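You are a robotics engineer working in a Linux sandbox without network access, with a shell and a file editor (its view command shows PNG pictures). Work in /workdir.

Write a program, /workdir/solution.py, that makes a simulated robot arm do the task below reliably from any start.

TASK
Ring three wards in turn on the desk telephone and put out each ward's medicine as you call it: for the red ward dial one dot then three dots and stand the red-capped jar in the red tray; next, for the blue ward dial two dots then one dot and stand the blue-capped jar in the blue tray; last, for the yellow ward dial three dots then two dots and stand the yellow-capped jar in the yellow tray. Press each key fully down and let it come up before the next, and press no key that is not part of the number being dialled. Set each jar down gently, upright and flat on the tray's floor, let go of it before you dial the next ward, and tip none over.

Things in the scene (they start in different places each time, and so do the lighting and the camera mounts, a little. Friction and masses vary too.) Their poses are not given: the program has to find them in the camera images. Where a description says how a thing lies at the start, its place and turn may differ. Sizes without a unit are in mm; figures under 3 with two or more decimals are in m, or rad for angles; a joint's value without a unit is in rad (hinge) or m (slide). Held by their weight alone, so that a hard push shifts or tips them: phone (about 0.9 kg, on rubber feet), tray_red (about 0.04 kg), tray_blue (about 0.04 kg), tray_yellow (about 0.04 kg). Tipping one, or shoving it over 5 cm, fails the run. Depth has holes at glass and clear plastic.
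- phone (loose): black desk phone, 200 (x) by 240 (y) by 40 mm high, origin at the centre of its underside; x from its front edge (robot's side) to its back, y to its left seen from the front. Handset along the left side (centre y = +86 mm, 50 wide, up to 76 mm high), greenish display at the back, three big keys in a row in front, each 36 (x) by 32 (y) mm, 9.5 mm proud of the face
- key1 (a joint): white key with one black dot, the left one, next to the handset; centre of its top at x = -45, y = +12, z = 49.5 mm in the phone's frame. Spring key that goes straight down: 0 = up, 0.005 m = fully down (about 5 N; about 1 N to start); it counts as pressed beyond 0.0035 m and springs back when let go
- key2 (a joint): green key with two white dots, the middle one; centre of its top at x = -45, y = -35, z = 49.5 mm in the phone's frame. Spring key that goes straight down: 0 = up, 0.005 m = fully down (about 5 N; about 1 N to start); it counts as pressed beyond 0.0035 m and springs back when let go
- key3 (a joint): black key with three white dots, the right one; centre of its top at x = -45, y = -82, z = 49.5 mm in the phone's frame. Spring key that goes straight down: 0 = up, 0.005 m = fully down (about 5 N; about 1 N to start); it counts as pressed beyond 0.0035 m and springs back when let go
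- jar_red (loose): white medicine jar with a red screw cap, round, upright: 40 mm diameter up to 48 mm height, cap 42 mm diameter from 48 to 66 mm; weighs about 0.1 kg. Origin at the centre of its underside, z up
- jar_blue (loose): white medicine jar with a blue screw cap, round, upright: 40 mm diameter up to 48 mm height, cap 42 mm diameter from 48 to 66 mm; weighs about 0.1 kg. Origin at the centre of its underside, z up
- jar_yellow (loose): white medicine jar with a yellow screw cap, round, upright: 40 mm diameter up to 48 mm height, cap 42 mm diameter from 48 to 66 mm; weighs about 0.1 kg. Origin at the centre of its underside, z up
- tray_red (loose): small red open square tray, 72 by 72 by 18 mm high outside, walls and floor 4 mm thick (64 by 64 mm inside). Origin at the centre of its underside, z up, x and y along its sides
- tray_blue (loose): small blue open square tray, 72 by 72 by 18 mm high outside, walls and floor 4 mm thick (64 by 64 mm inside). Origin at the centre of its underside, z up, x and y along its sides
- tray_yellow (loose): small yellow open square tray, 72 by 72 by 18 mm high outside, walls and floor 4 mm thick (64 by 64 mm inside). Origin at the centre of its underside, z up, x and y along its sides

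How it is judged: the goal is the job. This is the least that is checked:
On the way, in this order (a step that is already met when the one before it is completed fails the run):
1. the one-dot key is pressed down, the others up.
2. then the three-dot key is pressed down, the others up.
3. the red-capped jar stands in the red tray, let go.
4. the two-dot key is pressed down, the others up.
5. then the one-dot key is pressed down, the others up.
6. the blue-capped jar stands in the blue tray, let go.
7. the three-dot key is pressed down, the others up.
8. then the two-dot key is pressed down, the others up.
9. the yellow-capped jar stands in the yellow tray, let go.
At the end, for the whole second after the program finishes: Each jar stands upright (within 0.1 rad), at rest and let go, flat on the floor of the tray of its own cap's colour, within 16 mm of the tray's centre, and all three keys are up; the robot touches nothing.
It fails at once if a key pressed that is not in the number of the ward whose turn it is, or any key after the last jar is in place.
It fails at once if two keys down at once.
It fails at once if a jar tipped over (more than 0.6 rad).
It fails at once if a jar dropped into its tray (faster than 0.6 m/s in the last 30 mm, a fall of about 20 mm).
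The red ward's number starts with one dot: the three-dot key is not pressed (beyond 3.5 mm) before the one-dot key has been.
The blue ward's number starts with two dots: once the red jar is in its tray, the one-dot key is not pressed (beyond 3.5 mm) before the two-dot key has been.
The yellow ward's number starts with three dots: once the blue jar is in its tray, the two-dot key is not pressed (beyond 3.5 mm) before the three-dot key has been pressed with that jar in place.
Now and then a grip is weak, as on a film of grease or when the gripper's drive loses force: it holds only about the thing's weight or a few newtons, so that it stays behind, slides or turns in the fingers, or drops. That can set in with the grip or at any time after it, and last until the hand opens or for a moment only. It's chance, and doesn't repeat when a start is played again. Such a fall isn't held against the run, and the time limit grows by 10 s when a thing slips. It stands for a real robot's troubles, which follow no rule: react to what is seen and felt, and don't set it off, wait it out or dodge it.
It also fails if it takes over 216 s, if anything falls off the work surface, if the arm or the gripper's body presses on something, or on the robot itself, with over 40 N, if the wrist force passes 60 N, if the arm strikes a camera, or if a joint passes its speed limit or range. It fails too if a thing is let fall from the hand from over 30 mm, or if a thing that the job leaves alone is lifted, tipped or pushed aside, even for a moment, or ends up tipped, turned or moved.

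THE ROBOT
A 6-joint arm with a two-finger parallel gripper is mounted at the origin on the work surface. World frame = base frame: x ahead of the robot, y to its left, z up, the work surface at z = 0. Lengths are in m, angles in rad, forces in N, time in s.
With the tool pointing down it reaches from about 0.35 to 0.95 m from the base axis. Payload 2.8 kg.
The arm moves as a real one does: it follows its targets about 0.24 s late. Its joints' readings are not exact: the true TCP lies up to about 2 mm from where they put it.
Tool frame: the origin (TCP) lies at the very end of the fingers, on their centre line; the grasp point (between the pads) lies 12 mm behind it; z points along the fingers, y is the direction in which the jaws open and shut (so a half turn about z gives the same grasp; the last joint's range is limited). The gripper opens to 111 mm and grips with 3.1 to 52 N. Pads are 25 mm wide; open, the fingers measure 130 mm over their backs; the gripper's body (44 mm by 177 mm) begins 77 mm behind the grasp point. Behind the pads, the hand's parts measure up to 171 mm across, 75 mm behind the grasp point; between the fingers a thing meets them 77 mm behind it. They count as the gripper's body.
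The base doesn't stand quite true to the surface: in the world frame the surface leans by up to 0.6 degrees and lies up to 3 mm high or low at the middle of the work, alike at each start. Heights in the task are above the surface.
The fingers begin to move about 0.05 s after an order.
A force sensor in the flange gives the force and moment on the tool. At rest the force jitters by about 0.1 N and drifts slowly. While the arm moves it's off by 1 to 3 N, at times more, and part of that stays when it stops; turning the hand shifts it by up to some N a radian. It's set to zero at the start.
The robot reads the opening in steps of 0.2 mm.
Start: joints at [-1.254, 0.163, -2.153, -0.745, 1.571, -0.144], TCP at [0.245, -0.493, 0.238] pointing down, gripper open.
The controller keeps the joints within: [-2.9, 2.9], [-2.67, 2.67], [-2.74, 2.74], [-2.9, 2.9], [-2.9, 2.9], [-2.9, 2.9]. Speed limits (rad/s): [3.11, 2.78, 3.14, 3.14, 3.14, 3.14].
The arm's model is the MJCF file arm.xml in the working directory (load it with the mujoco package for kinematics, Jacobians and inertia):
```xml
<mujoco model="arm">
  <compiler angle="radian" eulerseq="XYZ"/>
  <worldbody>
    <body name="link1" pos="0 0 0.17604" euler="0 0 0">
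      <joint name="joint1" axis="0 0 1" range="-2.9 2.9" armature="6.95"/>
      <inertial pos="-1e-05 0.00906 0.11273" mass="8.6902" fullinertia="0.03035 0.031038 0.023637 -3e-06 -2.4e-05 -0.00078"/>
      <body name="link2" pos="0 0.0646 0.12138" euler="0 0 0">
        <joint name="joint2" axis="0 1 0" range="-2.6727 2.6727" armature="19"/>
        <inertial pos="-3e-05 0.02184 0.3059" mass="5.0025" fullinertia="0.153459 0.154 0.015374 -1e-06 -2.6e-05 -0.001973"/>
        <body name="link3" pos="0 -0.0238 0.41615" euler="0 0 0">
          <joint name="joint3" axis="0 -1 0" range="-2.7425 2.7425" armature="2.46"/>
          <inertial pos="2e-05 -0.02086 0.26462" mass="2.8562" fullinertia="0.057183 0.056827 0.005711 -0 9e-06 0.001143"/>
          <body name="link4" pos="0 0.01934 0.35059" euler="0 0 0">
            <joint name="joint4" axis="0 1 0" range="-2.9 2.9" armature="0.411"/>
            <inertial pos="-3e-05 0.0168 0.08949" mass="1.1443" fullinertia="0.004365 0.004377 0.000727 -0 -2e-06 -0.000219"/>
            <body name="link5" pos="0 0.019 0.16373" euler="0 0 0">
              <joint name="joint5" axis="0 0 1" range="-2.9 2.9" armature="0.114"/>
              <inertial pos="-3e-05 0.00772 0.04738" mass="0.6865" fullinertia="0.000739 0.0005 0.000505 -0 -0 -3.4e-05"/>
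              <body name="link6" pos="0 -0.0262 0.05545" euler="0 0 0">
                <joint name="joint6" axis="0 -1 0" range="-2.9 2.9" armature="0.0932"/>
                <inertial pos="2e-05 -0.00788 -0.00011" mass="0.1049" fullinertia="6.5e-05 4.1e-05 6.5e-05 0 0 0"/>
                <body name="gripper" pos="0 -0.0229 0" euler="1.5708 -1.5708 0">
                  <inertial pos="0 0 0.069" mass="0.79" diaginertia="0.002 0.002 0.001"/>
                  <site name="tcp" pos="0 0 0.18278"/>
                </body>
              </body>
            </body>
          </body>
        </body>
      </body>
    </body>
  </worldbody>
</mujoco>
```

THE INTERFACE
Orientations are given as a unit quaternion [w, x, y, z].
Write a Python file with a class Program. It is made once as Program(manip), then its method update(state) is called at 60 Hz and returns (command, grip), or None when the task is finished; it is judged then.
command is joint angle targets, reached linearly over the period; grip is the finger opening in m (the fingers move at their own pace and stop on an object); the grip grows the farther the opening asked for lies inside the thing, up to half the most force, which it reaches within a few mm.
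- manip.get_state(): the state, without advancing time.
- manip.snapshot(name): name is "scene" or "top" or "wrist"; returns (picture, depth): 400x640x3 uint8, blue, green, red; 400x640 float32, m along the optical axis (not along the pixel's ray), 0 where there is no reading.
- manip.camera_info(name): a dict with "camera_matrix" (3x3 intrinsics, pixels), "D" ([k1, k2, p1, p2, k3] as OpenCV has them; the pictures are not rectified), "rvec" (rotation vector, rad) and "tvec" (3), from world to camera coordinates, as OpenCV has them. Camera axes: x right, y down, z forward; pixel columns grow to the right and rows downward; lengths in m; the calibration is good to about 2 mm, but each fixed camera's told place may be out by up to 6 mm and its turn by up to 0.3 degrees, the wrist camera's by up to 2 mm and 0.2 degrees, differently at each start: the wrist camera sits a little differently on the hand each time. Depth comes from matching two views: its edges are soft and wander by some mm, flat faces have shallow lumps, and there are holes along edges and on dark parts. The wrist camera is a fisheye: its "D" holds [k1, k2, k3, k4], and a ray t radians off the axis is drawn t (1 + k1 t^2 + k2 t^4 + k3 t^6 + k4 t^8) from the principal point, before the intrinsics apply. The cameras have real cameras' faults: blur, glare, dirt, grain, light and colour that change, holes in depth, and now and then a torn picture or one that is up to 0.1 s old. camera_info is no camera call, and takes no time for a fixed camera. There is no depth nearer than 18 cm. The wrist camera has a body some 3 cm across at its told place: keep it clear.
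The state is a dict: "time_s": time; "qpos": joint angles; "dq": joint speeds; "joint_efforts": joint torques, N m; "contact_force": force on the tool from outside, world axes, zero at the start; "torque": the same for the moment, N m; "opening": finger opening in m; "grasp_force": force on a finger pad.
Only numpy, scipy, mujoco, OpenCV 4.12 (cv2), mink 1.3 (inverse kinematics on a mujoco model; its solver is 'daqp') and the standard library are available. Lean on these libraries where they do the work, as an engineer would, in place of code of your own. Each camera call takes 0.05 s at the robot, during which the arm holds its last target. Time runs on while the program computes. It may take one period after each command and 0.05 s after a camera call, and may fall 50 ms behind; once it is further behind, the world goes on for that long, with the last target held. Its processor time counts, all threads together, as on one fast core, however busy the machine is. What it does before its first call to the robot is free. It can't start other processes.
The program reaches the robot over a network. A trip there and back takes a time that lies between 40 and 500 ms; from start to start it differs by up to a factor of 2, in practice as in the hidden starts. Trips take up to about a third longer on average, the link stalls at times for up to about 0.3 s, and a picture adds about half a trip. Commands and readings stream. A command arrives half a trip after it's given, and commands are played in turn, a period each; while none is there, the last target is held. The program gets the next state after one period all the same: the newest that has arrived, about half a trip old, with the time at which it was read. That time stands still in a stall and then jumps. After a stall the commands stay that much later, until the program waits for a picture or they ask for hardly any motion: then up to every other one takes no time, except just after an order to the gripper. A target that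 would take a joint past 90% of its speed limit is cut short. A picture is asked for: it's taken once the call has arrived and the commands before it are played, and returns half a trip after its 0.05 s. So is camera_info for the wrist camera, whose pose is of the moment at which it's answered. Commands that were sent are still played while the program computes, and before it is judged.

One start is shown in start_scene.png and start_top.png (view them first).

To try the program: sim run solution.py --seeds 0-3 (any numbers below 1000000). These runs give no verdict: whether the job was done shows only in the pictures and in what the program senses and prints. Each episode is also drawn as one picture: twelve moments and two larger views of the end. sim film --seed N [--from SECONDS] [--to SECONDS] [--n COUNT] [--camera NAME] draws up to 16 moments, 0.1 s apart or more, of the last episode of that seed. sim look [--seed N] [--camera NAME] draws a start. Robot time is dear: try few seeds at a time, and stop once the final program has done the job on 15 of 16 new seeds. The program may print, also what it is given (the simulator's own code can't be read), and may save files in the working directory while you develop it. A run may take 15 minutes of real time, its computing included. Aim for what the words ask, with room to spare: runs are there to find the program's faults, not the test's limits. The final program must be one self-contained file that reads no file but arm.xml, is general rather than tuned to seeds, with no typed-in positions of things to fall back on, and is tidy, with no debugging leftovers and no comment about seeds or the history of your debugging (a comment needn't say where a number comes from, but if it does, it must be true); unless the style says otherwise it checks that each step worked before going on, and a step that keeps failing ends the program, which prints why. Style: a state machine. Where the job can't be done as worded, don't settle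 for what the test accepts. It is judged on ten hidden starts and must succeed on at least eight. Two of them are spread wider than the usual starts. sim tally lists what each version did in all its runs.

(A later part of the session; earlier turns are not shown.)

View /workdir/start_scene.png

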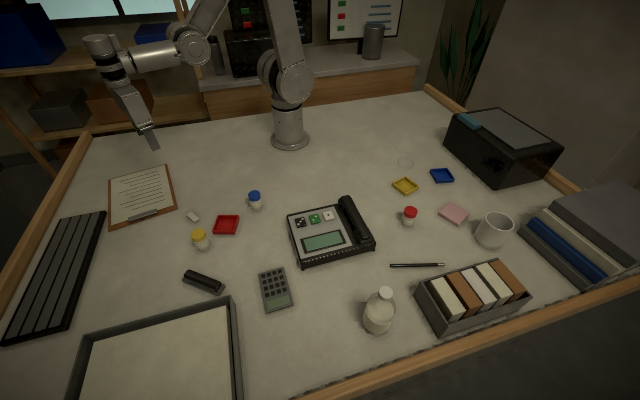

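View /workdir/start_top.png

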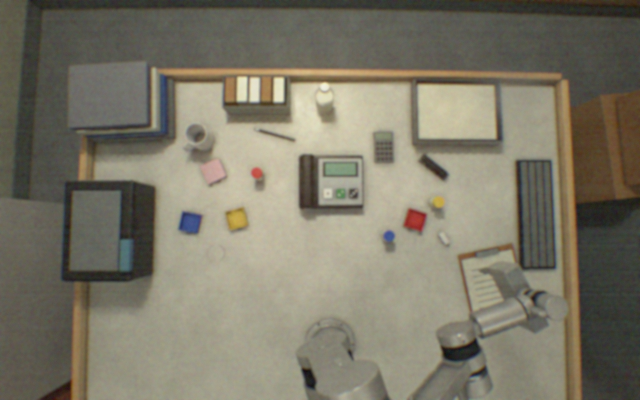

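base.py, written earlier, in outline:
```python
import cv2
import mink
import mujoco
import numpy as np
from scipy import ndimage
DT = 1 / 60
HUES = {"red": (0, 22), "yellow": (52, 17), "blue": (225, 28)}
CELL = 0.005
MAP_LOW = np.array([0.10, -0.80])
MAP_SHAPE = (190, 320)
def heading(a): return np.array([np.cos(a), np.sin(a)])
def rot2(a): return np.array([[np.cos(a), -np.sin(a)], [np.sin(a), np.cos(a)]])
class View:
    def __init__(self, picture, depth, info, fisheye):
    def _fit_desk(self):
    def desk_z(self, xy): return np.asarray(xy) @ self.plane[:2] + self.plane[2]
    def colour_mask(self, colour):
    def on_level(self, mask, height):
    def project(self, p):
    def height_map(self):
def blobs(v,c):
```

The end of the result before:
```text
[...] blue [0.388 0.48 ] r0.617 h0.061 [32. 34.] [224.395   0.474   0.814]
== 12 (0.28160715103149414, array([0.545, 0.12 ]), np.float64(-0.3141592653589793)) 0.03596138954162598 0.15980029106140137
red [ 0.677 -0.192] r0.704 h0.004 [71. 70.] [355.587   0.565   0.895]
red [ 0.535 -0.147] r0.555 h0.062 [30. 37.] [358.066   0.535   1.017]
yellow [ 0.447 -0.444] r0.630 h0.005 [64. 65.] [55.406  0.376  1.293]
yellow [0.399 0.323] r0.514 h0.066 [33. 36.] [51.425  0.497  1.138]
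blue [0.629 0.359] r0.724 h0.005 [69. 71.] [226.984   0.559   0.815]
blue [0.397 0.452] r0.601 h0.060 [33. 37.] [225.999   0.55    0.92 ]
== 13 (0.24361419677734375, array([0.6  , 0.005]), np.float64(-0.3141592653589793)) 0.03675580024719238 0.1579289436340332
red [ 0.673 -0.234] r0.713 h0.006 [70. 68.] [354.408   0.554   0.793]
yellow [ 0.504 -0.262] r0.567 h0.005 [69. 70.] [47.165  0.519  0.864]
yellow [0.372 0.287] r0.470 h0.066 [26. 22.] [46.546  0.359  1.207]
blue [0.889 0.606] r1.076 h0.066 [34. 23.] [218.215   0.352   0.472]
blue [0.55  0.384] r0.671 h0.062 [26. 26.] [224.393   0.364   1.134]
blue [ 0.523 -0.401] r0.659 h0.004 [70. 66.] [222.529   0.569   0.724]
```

```bash
cd /workdir; cat > t1.py <<'E'
from base import *
import pickle
rows=[]
for i in (1,4,10,12):
    D=pickle.load(open(f'data/p0_{i}.pkl','rb'))
    v=View(*D['top'][0],D['top'][1],False)
    S=cv2.applyColorMap(np.uint8(np.clip(v.hsv[...,1]/.6,0,1)*255),cv2.COLORMAP_TURBO)
    rows.append(np.hstack([cv2.resize(x[90:290,150:490],None,fx=2,fy=2,interpolation=0) for x in (v.picture,S)]))
cv2.imwrite('m.png',np.vstack(rows))
E
python3 t1.py
```

View /workdir/m.png

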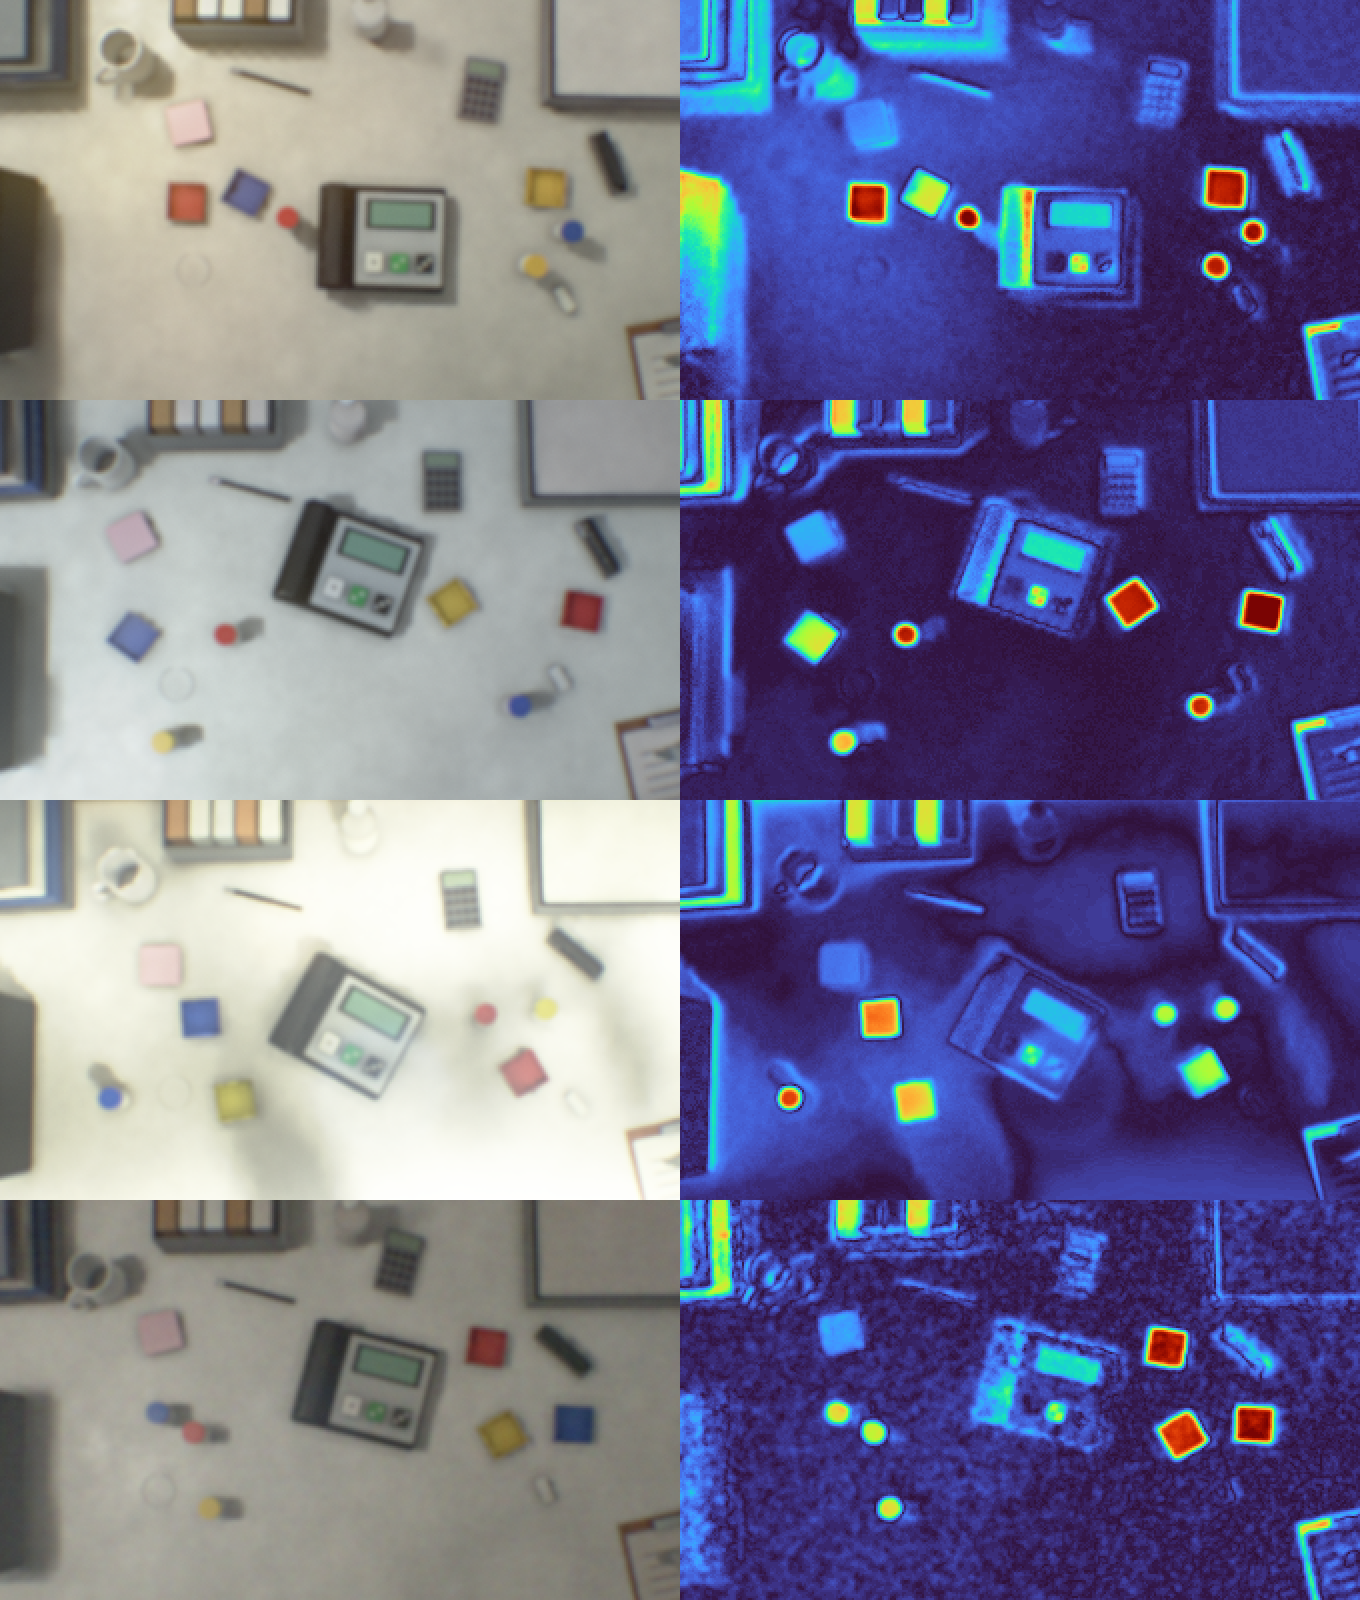

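```bash
cd /workdir; cat base.py > probe1.py; cat >> probe1.py <<'E'
import pickle,os
class Program:
    def __init__(s,m):
        s.m=m;s.model=mujoco.MjModel.from_xml_path('arm.xml');s.c=mink.Configuration(s.model)
        s.t=mink.FrameTask('tcp','site',1,1,lm_damping=1e-6);s.lim=[mink.ConfigurationLimit(s.model)]
        s.g=s.run();s.grip=.11;s.log=[];s.shots=[]
    def update(s,st):
        s.st=st
        try: next(s.g)
        except StopIteration: return None
        s.log.append((st,s.c.q.copy()))
        return s.c.q.copy(),s.grip
    def move(s,goal,v=.35):
        a=s.pose.copy();goal=np.array(goal)
        T=max(1.9*np.linalg.norm((goal-a)[:3])/v,1.9*abs(goal[3]-a[3])/1.5,.4);n=int(T/DT)
        for i in range(1,n+1):
            u=i/n;s.pose=a+(goal-a)*(10*u**3-15*u**4+6*u**5)
            R=np.eye(3);R[:2,:2]=rot2(s.pose[3]);R=R@np.diag([1.,-1,-1])
            s.t.set_target(mink.SE3.from_rotation_and_translation(mink.SO3.from_matrix(R),s.pose[:3]))
            for k in range(2): s.c.integrate_inplace(mink.solve_ik(s.c,[s.t],1,'daqp',1e-4,limits=s.lim),1)
            yield
        for i in range(60): yield
    def shot(s,n):
        im,dp=s.m.snapshot('wrist');s.shots.append((n,im,dp,s.m.camera_info('wrist'),s.st))
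    def run(s):
        s.c.update(s.st['qpos']);T=s.c.get_transform_frame_to_world('tcp','site');R=T.rotation().as_matrix()
        s.pose=np.r_[T.translation(),np.arctan2(R[1,0],R[0,0])]
        v=View(*s.m.snapshot('top'),s.m.camera_info('top'),False)
        _,c,yaw=rough_phone(v.height_map())
        k=c+rot2(yaw)@[-.045,-.035]
        yield from s.move([*k,.17,yaw]);s.shot('phone')
        s.grip=0
        yield from s.move([*k,.11,yaw]);s.shot('phone_close')
        s.grip=.07
        yield from s.move([*k,.17,yaw])
        for xy,h,wh,hsv in list(blobs(v,'blue')):
            if .4<np.hypot(*xy)<.8 and h<.08 and max(wh)<90:
                yield from s.move([*xy,.17,np.arctan2(xy[1],xy[0])]);s.shot('thing')
        n=len(os.listdir('/workdir/data'))
        pickle.dump((s.log,s.shots),open(f'/workdir/data/p1_{n}.pkl','wb'))
E
sim run probe1.py --seeds 8; sim run probe1.py --seeds 11; cat > t2.py <<'E'
from base import *
import pickle,glob
rows=[]
for f in sorted(glob.glob('data/p1_*')):
    log,shots=pickle.load(open(f,'rb'))
    for n,im,dp,info,st in shots:
        v=View(im,dp,info,True);print(n,v.plane,v.desk_z(v.origin[:2]),st['opening'])
        hv=cv2.applyColorMap(np.uint8(np.clip((v.height+.01)/.1,0,1)*255),cv2.COLORMAP_TURBO);hv[dp==0]=0
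        rows.append(np.hstack([im,hv]))
cv2.imwrite('m.png',np.vstack(rows[:4]));cv2.imwrite('m2.png',np.vstack(rows[4:]))
E
python3 t2.py
```

View /workdir/m.png

View /workdir/m2.png

```text
seed 8: ran (17.67 s, 0.1 s of it while the program computed)
  peaks (forces smoothed over 0.04 s; joint_speed as a share of its limit): {'wrist_N': 1.33, 'joint_speed': 0.28}
seed 8 drawn, picture: /workdir/pics/film_14_8.png
1 run
seed 11: ran (15.68 s, 0.11 s of it while the program computed)
  peaks (forces smoothed over 0.04 s; joint_speed as a share of its limit): {'wrist_N': 1.45, 'joint_speed': 0.25}
seed 11 drawn, picture: /workdir/pics/film_15_11.png
1 run
phone [-0.00069825  0.00057155  0.00428817] 0.0038878966356237794 0.110032
phone_close [-0.00151114  0.00086225  0.00439979] 0.00354171275619993 0.000368
thing [0.00047671 0.00219462 0.00434815] 0.005212406963865186 0.06992
thing [-0.00343171 -0.00781919  0.00244459] 0.004067751268404265 0.06992
phone [-0.0026647   0.00091368  0.00660144] 0.0052002266604447575 0.110032
phone_close [-0.00335427  0.00107605  0.00613964] 0.004376830487282171 0.000368
thing [-0.00053604  0.00069752  0.00653691] 0.006456181420225408 0.06992
thing [0.00250406 0.00346157 0.00565206] 0.008602854484552246 0.06992
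```

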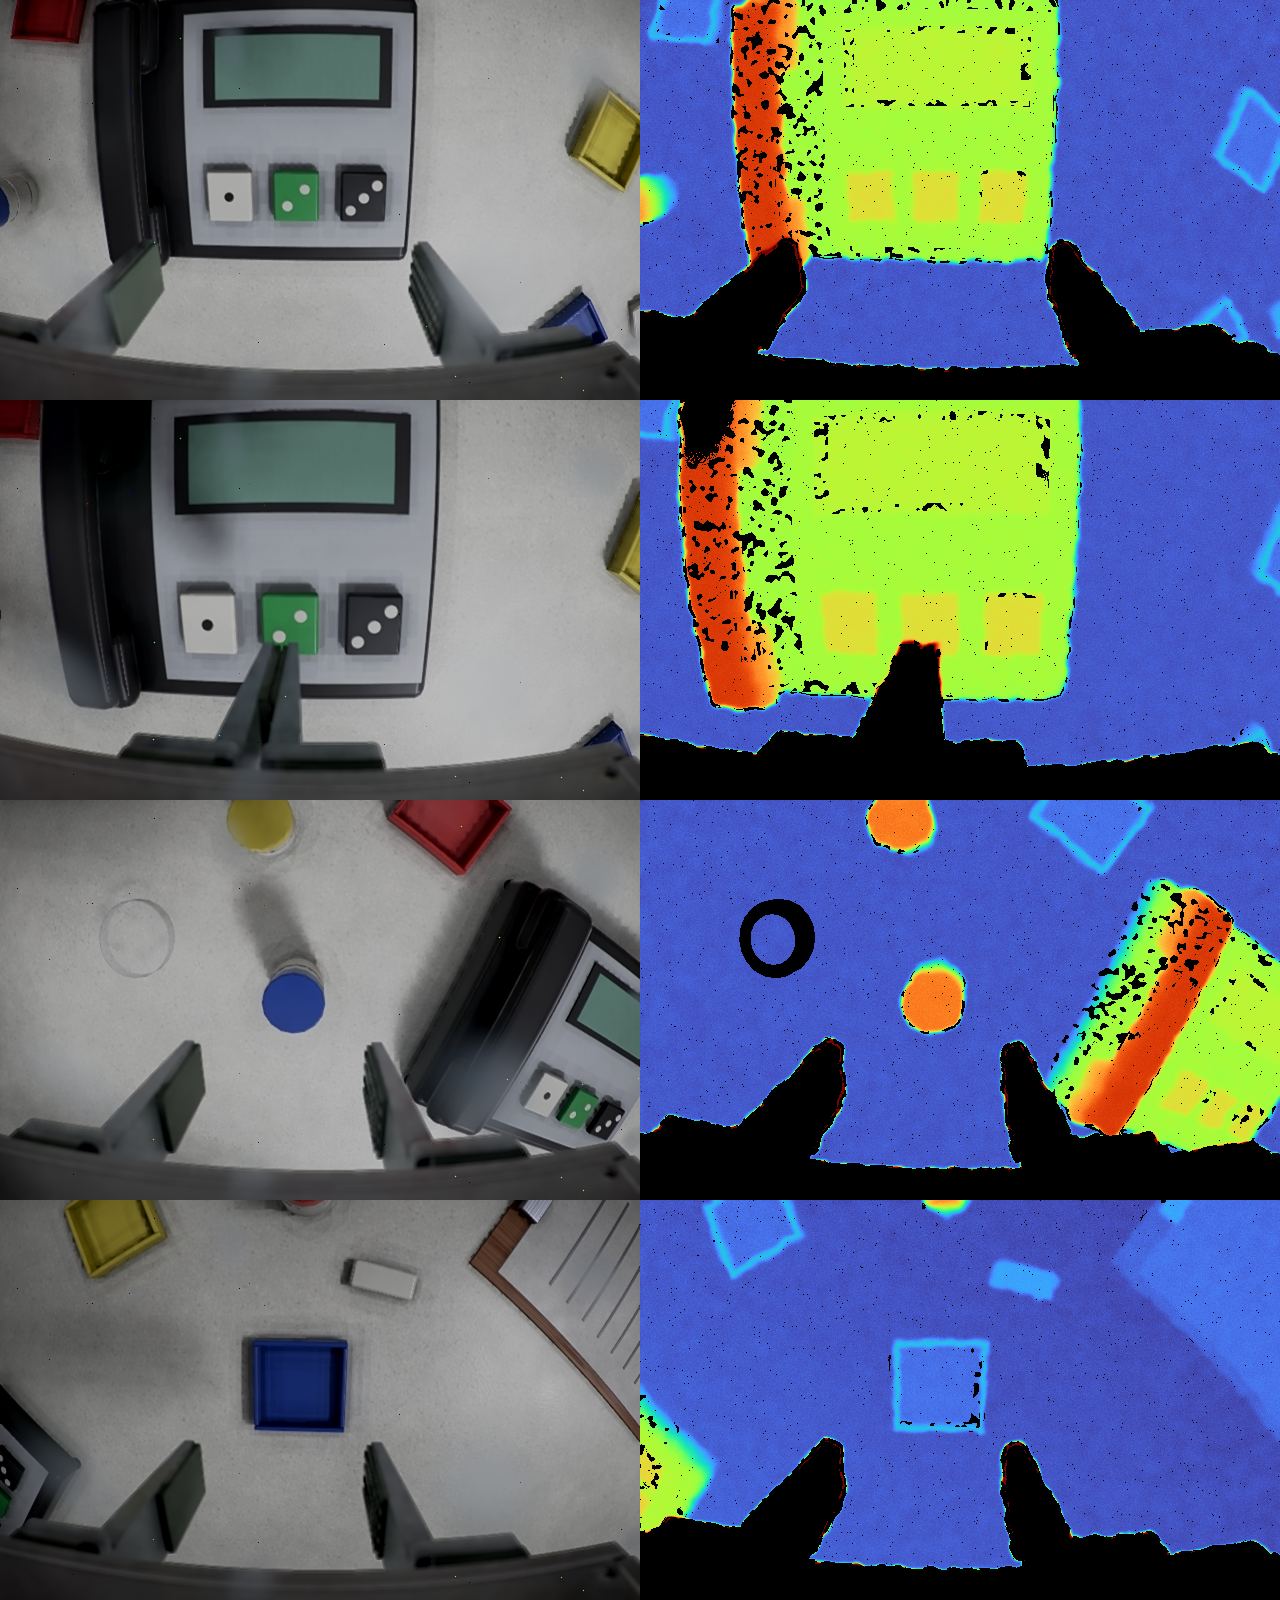

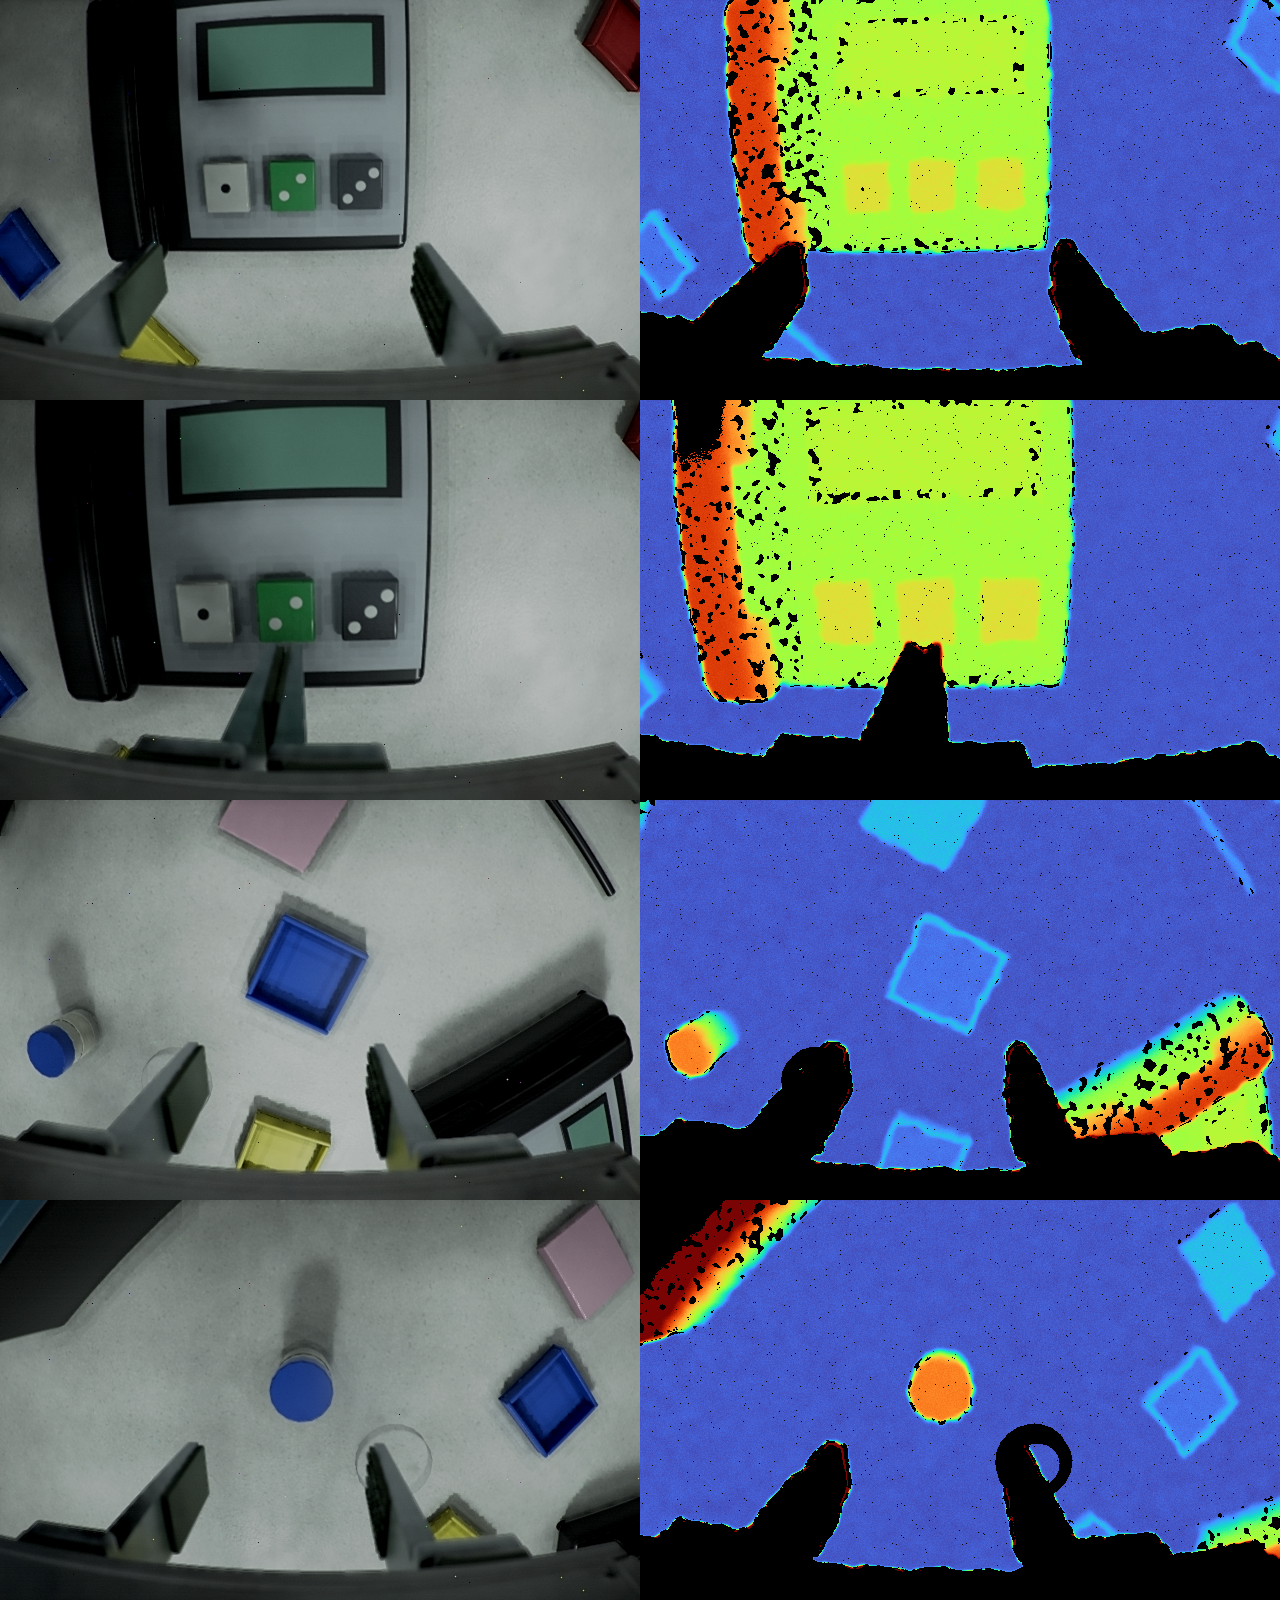

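```bash
cd /workdir; cat > t3.py <<'E'
from base import *
import pickle,glob
np.set_printoptions(precision=4,suppress=True,linewidth=170)
m=mujoco.MjModel.from_xml_path('arm.xml');d=mujoco.MjData(m)
def fk(q):
    d.qpos[:]=q;mujoco.mj_kinematics(m,d);return d.site_xpos[0].copy(),d.site_xmat[0].reshape(3,3).copy()
for f in sorted(glob.glob('data/p1_*')):
    log,shots=pickle.load(open(f,'rb'))
    if '13' in f:
      for st,q in log[150:520:6]: print('%.2f'%st['time_s'],fk(q)[0],(fk(st['qpos'])[0]-fk(q)[0])*1e3,st['contact_force'].round(2),st['opening'],round(st['grasp_force'],1))
    for n,im,dp,info,st in shots:
        p,R=fk(st['qpos']);Rc=cv2.Rodrigues(info['rvec'])[0];print(R.T@(-Rc.T@info['tvec']-p),cv2.Rodrigues(R.T@Rc.T)[0].T)
E
python3 t3.py
```

```text
2.90 [ 0.4745 -0.0235  0.1713] [ -54.7633 -112.1858   19.6021] [ 4.32 -1.12 -0.54] 0.110032 0.0
3.00 [ 0.477  -0.0183  0.1705] [-49.0436 -93.7186  14.6503] [ 4.99 -1.96 -1.12] 0.110032 0.0
3.10 [ 0.4784 -0.0156  0.1702] [-40.4701 -75.1128  11.6316] [ 5.88 -2.06  0.65] 0.110032 0.0
3.19 [ 0.4789 -0.0146  0.17  ] [-32.4439 -58.4969   9.3047] [ 5.87  0.81 -0.79] 0.110032 0.0
3.27 [ 0.4789 -0.0145  0.17  ] [-25.8648 -44.4463   7.2458] [ 6.83  0.36 -0.75] 0.110032 0.0
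3.40 [ 0.4789 -0.0145  0.17  ] [-17.7446 -26.9977   4.7105] [ 6.33 -0.27  0.24] 0.110032 0.0
3.50 [ 0.4789 -0.0145  0.17  ] [-11.5792 -16.94     3.5507] [ 6.43 -0.25 -0.32] 0.110032 0.0
3.59 [ 0.4789 -0.0145  0.17  ] [ -7.0481 -10.4234   2.2504] [ 7.14 -0.15  0.34] 0.110032 0.0
3.70 [ 0.4789 -0.0145  0.17  ] [-3.8427 -5.3373  0.7803] [7.67 0.07 0.21] 0.110032 0.0
3.79 [ 0.4789 -0.0145  0.17  ] [-2.2144 -2.8815  0.2651] [7.62 0.31 0.2 ] 0.110032 0.0
3.88 [ 0.4789 -0.0145  0.17  ] [-1.2016 -1.57    0.2272] [ 7.26 -0.38  0.01] 0.110032 0.0
4.00 [ 0.4789 -0.0145  0.17  ] [-0.5178 -0.7978  0.2918] [ 7.03  0.19 -0.06] 0.110032 0.0
4.06 [ 0.4789 -0.0145  0.17  ] [-0.3432 -0.573   0.2687] [ 6.75  0.2  -0.38] 0.110032 0.0
4.20 [ 0.4789 -0.0145  0.17  ] [-0.1452 -0.272   0.1387] [ 6.65  0.06 -0.32] 0.110032 0.0
4.30 [ 0.4789 -0.0145  0.17  ] [-0.0759 -0.1674  0.1207] [ 6.8   0.27 -0.13] 0.110032 0.0
5.02 [ 0.4789 -0.0145  0.1609] [-0.0027 -0.0104  9.1326] [ 7.02  0.29 -0.11] 0.110032 0.0
5.09 [ 0.4789 -0.0145  0.1353] [ 0.0041 -0.0034 34.6749] [7.23 0.27 0.24] 0.110032 0.0
5.21 [ 0.4789 -0.0145  0.1139] [-0.0057  0.0081 56.1201] [ 6.91  0.03 -0.11] 0.10856 0.0
5.28 [ 0.4789 -0.0145  0.11  ] [ 0.581  -0.1043 60.097 ] [ 6.76  0.6  -0.62] 0.101568 0.0
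5.42 [ 0.4789 -0.0145  0.11  ] [ 6.3316 -1.209  56.7212] [ 7.15 -0.21  1.47] 0.08556 0.0
5.52 [ 0.4789 -0.0145  0.11  ] [ 7.4911 -1.4407 41.4361] [ 7.64 -0.48  0.14] 0.073232 0.0
5.61 [ 0.4789 -0.0145  0.11  ] [ 5.7381 -1.0926 23.0581] [ 7.36 -0.87 -0.23] 0.062008 0.0
5.72 [ 0.4789 -0.0145  0.11  ] [ 3.8573 -0.7197  8.8694] [ 6.98  0.3  -1.18] 0.04876 0.0
5.82 [ 0.4789 -0.0145  0.11  ] [ 3.2055 -0.5849  4.3193] [ 7.6   0.45 -0.15] 0.036432 0.0
5.92 [ 0.4789 -0.0145  0.11  ] [ 2.5325 -0.4622  3.4471] [ 7.18 -0.01  0.57] 0.024104 0.0
6.02 [ 0.4789 -0.0145  0.11  ] [ 2.0334 -0.359   3.0799] [ 7.55 -0.15  0.88] 0.011776 0.0
6.11 [ 0.4789 -0.0145  0.11  ] [ 1.4528 -0.2367  2.2665] [ 7.38 -0.61  0.85] 0.002392 0.0
6.22 [ 0.4789 -0.0145  0.11  ] [ 0.8347 -0.119   1.2362] [ 7.28 -0.11  0.22] 0.000368 0.0
6.28 [ 0.4789 -0.0145  0.11  ] [ 0.5598 -0.0604  0.7441] [ 7.23 -0.05  0.09] 0.000368 0.0
7.00 [ 0.4789 -0.0145  0.1191] [ 0.0093  0.0485 -9.1168] [7.75 0.11 0.33] 0.000368 0.0
7.09 [ 0.4789 -0.0145  0.1447] [  0.0131   0.0541 -34.6527] [ 7.62 -0.03  0.23] 0.000368 0.0
7.20 [ 0.4789 -0.0145  0.1661] [  0.0174   0.0449 -56.1095] [7.76 0.14 0.13] 0.002392 0.0
7.30 [ 0.4789 -0.0145  0.17  ] [ -0.0449   0.0551 -59.8302] [8.72 0.06 0.18] 0.01288 0.0
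7.40 [ 0.4789 -0.0145  0.17  ] [ -4.8514   1.0029 -57.775 ] [ 6.04 -0.06 -1.73] 0.02484 0.0
7.50 [ 0.4789 -0.0145  0.17  ] [ -5.7387   1.1881 -43.6202] [7.23 1.26 0.85] 0.037168 0.0
7.60 [ 0.4789 -0.0145  0.17  ] [ -2.9009   0.63   -23.9553] [7.42 0.62 0.74] 0.049496 0.0
7.70 [ 0.4789 -0.0145  0.17  ] [ -1.936    0.4388 -11.6419] [6.9  0.67 0.03] 0.061824 0.0
7.79 [ 0.4789 -0.0145  0.17  ] [-2.2647  0.5021 -7.4859] [ 7.34  0.81 -0.16] 0.068632 0.0
7.91 [ 0.4789 -0.0145  0.17  ] [-1.8353  0.4109 -5.1815] [ 7.6   0.21 -0.72] 0.06992 0.0
7.99 [ 0.4789 -0.0145  0.17  ] [-1.4173  0.3274 -3.9119] [ 7.5   0.46 -0.18] 0.06992 0.0
8.10 [ 0.4789 -0.0145  0.17  ] [-0.8818  0.2329 -2.3434] [6.53 0.16 0.2 ] 0.06992 0.0
8.20 [ 0.4789 -0.0145  0.17  ] [-0.5196  0.1562 -1.2997] [ 7.07 -0.4   0.01] 0.06992 0.0
8.28 [ 0.4789 -0.0145  0.17  ] [-0.3274  0.1093 -0.787 ] [ 7.11  0.52 -0.86] 0.06992 0.0
8.40 [ 0.4788 -0.0133  0.17  ] [-0.036  -1.0797 -0.4211] [ 7.4   0.16 -0.79] 0.06992 0.0
8.49 [ 0.4781 -0.0078  0.17  ] [ 0.7407 -6.6435 -0.2666] [ 7.29  0.46 -0.63] 0.06992 0.0
8.61 [0.4765 0.0042 0.17  ] [  2.3086 -18.6225  -0.1564] [ 7.12  0.27 -0.5 ] 0.06992 0.0
8.68 [0.4741 0.0232 0.17  ] [  4.7352 -37.6038  -0.1057] [ 7.1   0.18 -0.54] 0.06992 0.0
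8.80 [0.4709 0.0486 0.17  ] [  8.0626 -62.1282   0.0964] [ 7.1   0.24 -0.4 ] 0.06992 0.0
8.89 [0.467  0.0791 0.17  ] [ 12.1641 -88.8147   0.5689] [ 8.03  0.27 -0.75] 0.06992 0.0
8.98 [0.4627 0.1126 0.17  ] [  16.7622 -114.4644    1.4678] [ 8.62 -0.28 -0.25] 0.06992 0.0
9.07 [0.4584 0.1468 0.17  ] [  20.6064 -135.9758    2.1675] [ 7.46 -1.21  1.01] 0.06992 0.0
9.20 [0.4543 0.1791 0.17  ] [  21.4426 -143.6486    1.7903] [ 7.13 -0.27 -0.82] 0.06992 0.0
9.29 [0.4507 0.2073 0.17  ] [  22.4745 -148.5654    1.8724] [ 8.74 -0.06  0.44] 0.06992 0.0
9.37 [0.4478 0.2296 0.17  ] [  22.1679 -149.5306    1.8657] [9.   0.88 1.14] 0.06992 0.0
9.49 [0.4459 0.2451 0.17  ] [  17.3774 -127.1213    2.6134] [ 6.38  2.5  -0.75] 0.06992 0.0
9.56 [0.4448 0.2537 0.17  ] [  16.3913 -114.8199    3.9491] [7.4  1.51 0.74] 0.06992 0.0
9.69 [0.4444 0.2567 0.17  ] [ 11.6164 -77.9484   4.1138] [8.43 1.13 0.27] 0.06992 0.0
9.79 [0.4443 0.2569 0.17  ] [  7.7783 -52.5871   3.6948] [9.43 1.5  1.17] 0.06992 0.0
9.89 [0.4443 0.2569 0.17  ] [  4.5573 -32.2654   3.4777] [ 9.26  1.03 -0.06] 0.06992 0.0
9.98 [0.4443 0.2569 0.17  ] [  2.3375 -18.6286   3.3411] [ 8.97  1.24 -0.25] 0.06992 0.0
10.10 [0.4443 0.2569 0.17  ] [ 0.9798 -8.2545  2.3907] [8.62 2.52 0.18] 0.06992 0.0
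10.18 [0.4443 0.2569 0.17  ] [ 0.4999 -4.9037  1.4227] [8.56 2.09 0.35] 0.06992 0.0
[ 0.0754  0.0151 -0.1627] [[-0.213  -0.2124  1.56  ]]
[ 0.0751  0.0151 -0.162 ] [[-0.2137 -0.2138  1.5603]]
[ 0.0754  0.0151 -0.1628] [[-0.2131 -0.2123  1.5602]]
[ 0.0754  0.0153 -0.1628] [[-0.213  -0.2124  1.5605]]
[ 0.0753  0.0152 -0.1628] [[-0.213  -0.2123  1.5603]]
[ 0.0751  0.0153 -0.1621] [[-0.2144 -0.2128  1.5604]]
[ 0.0754  0.0151 -0.1627] [[-0.2131 -0.2123  1.5601]]
[ 0.0759  0.015  -0.1638] [[-0.2117 -0.2105  1.5602]]
```

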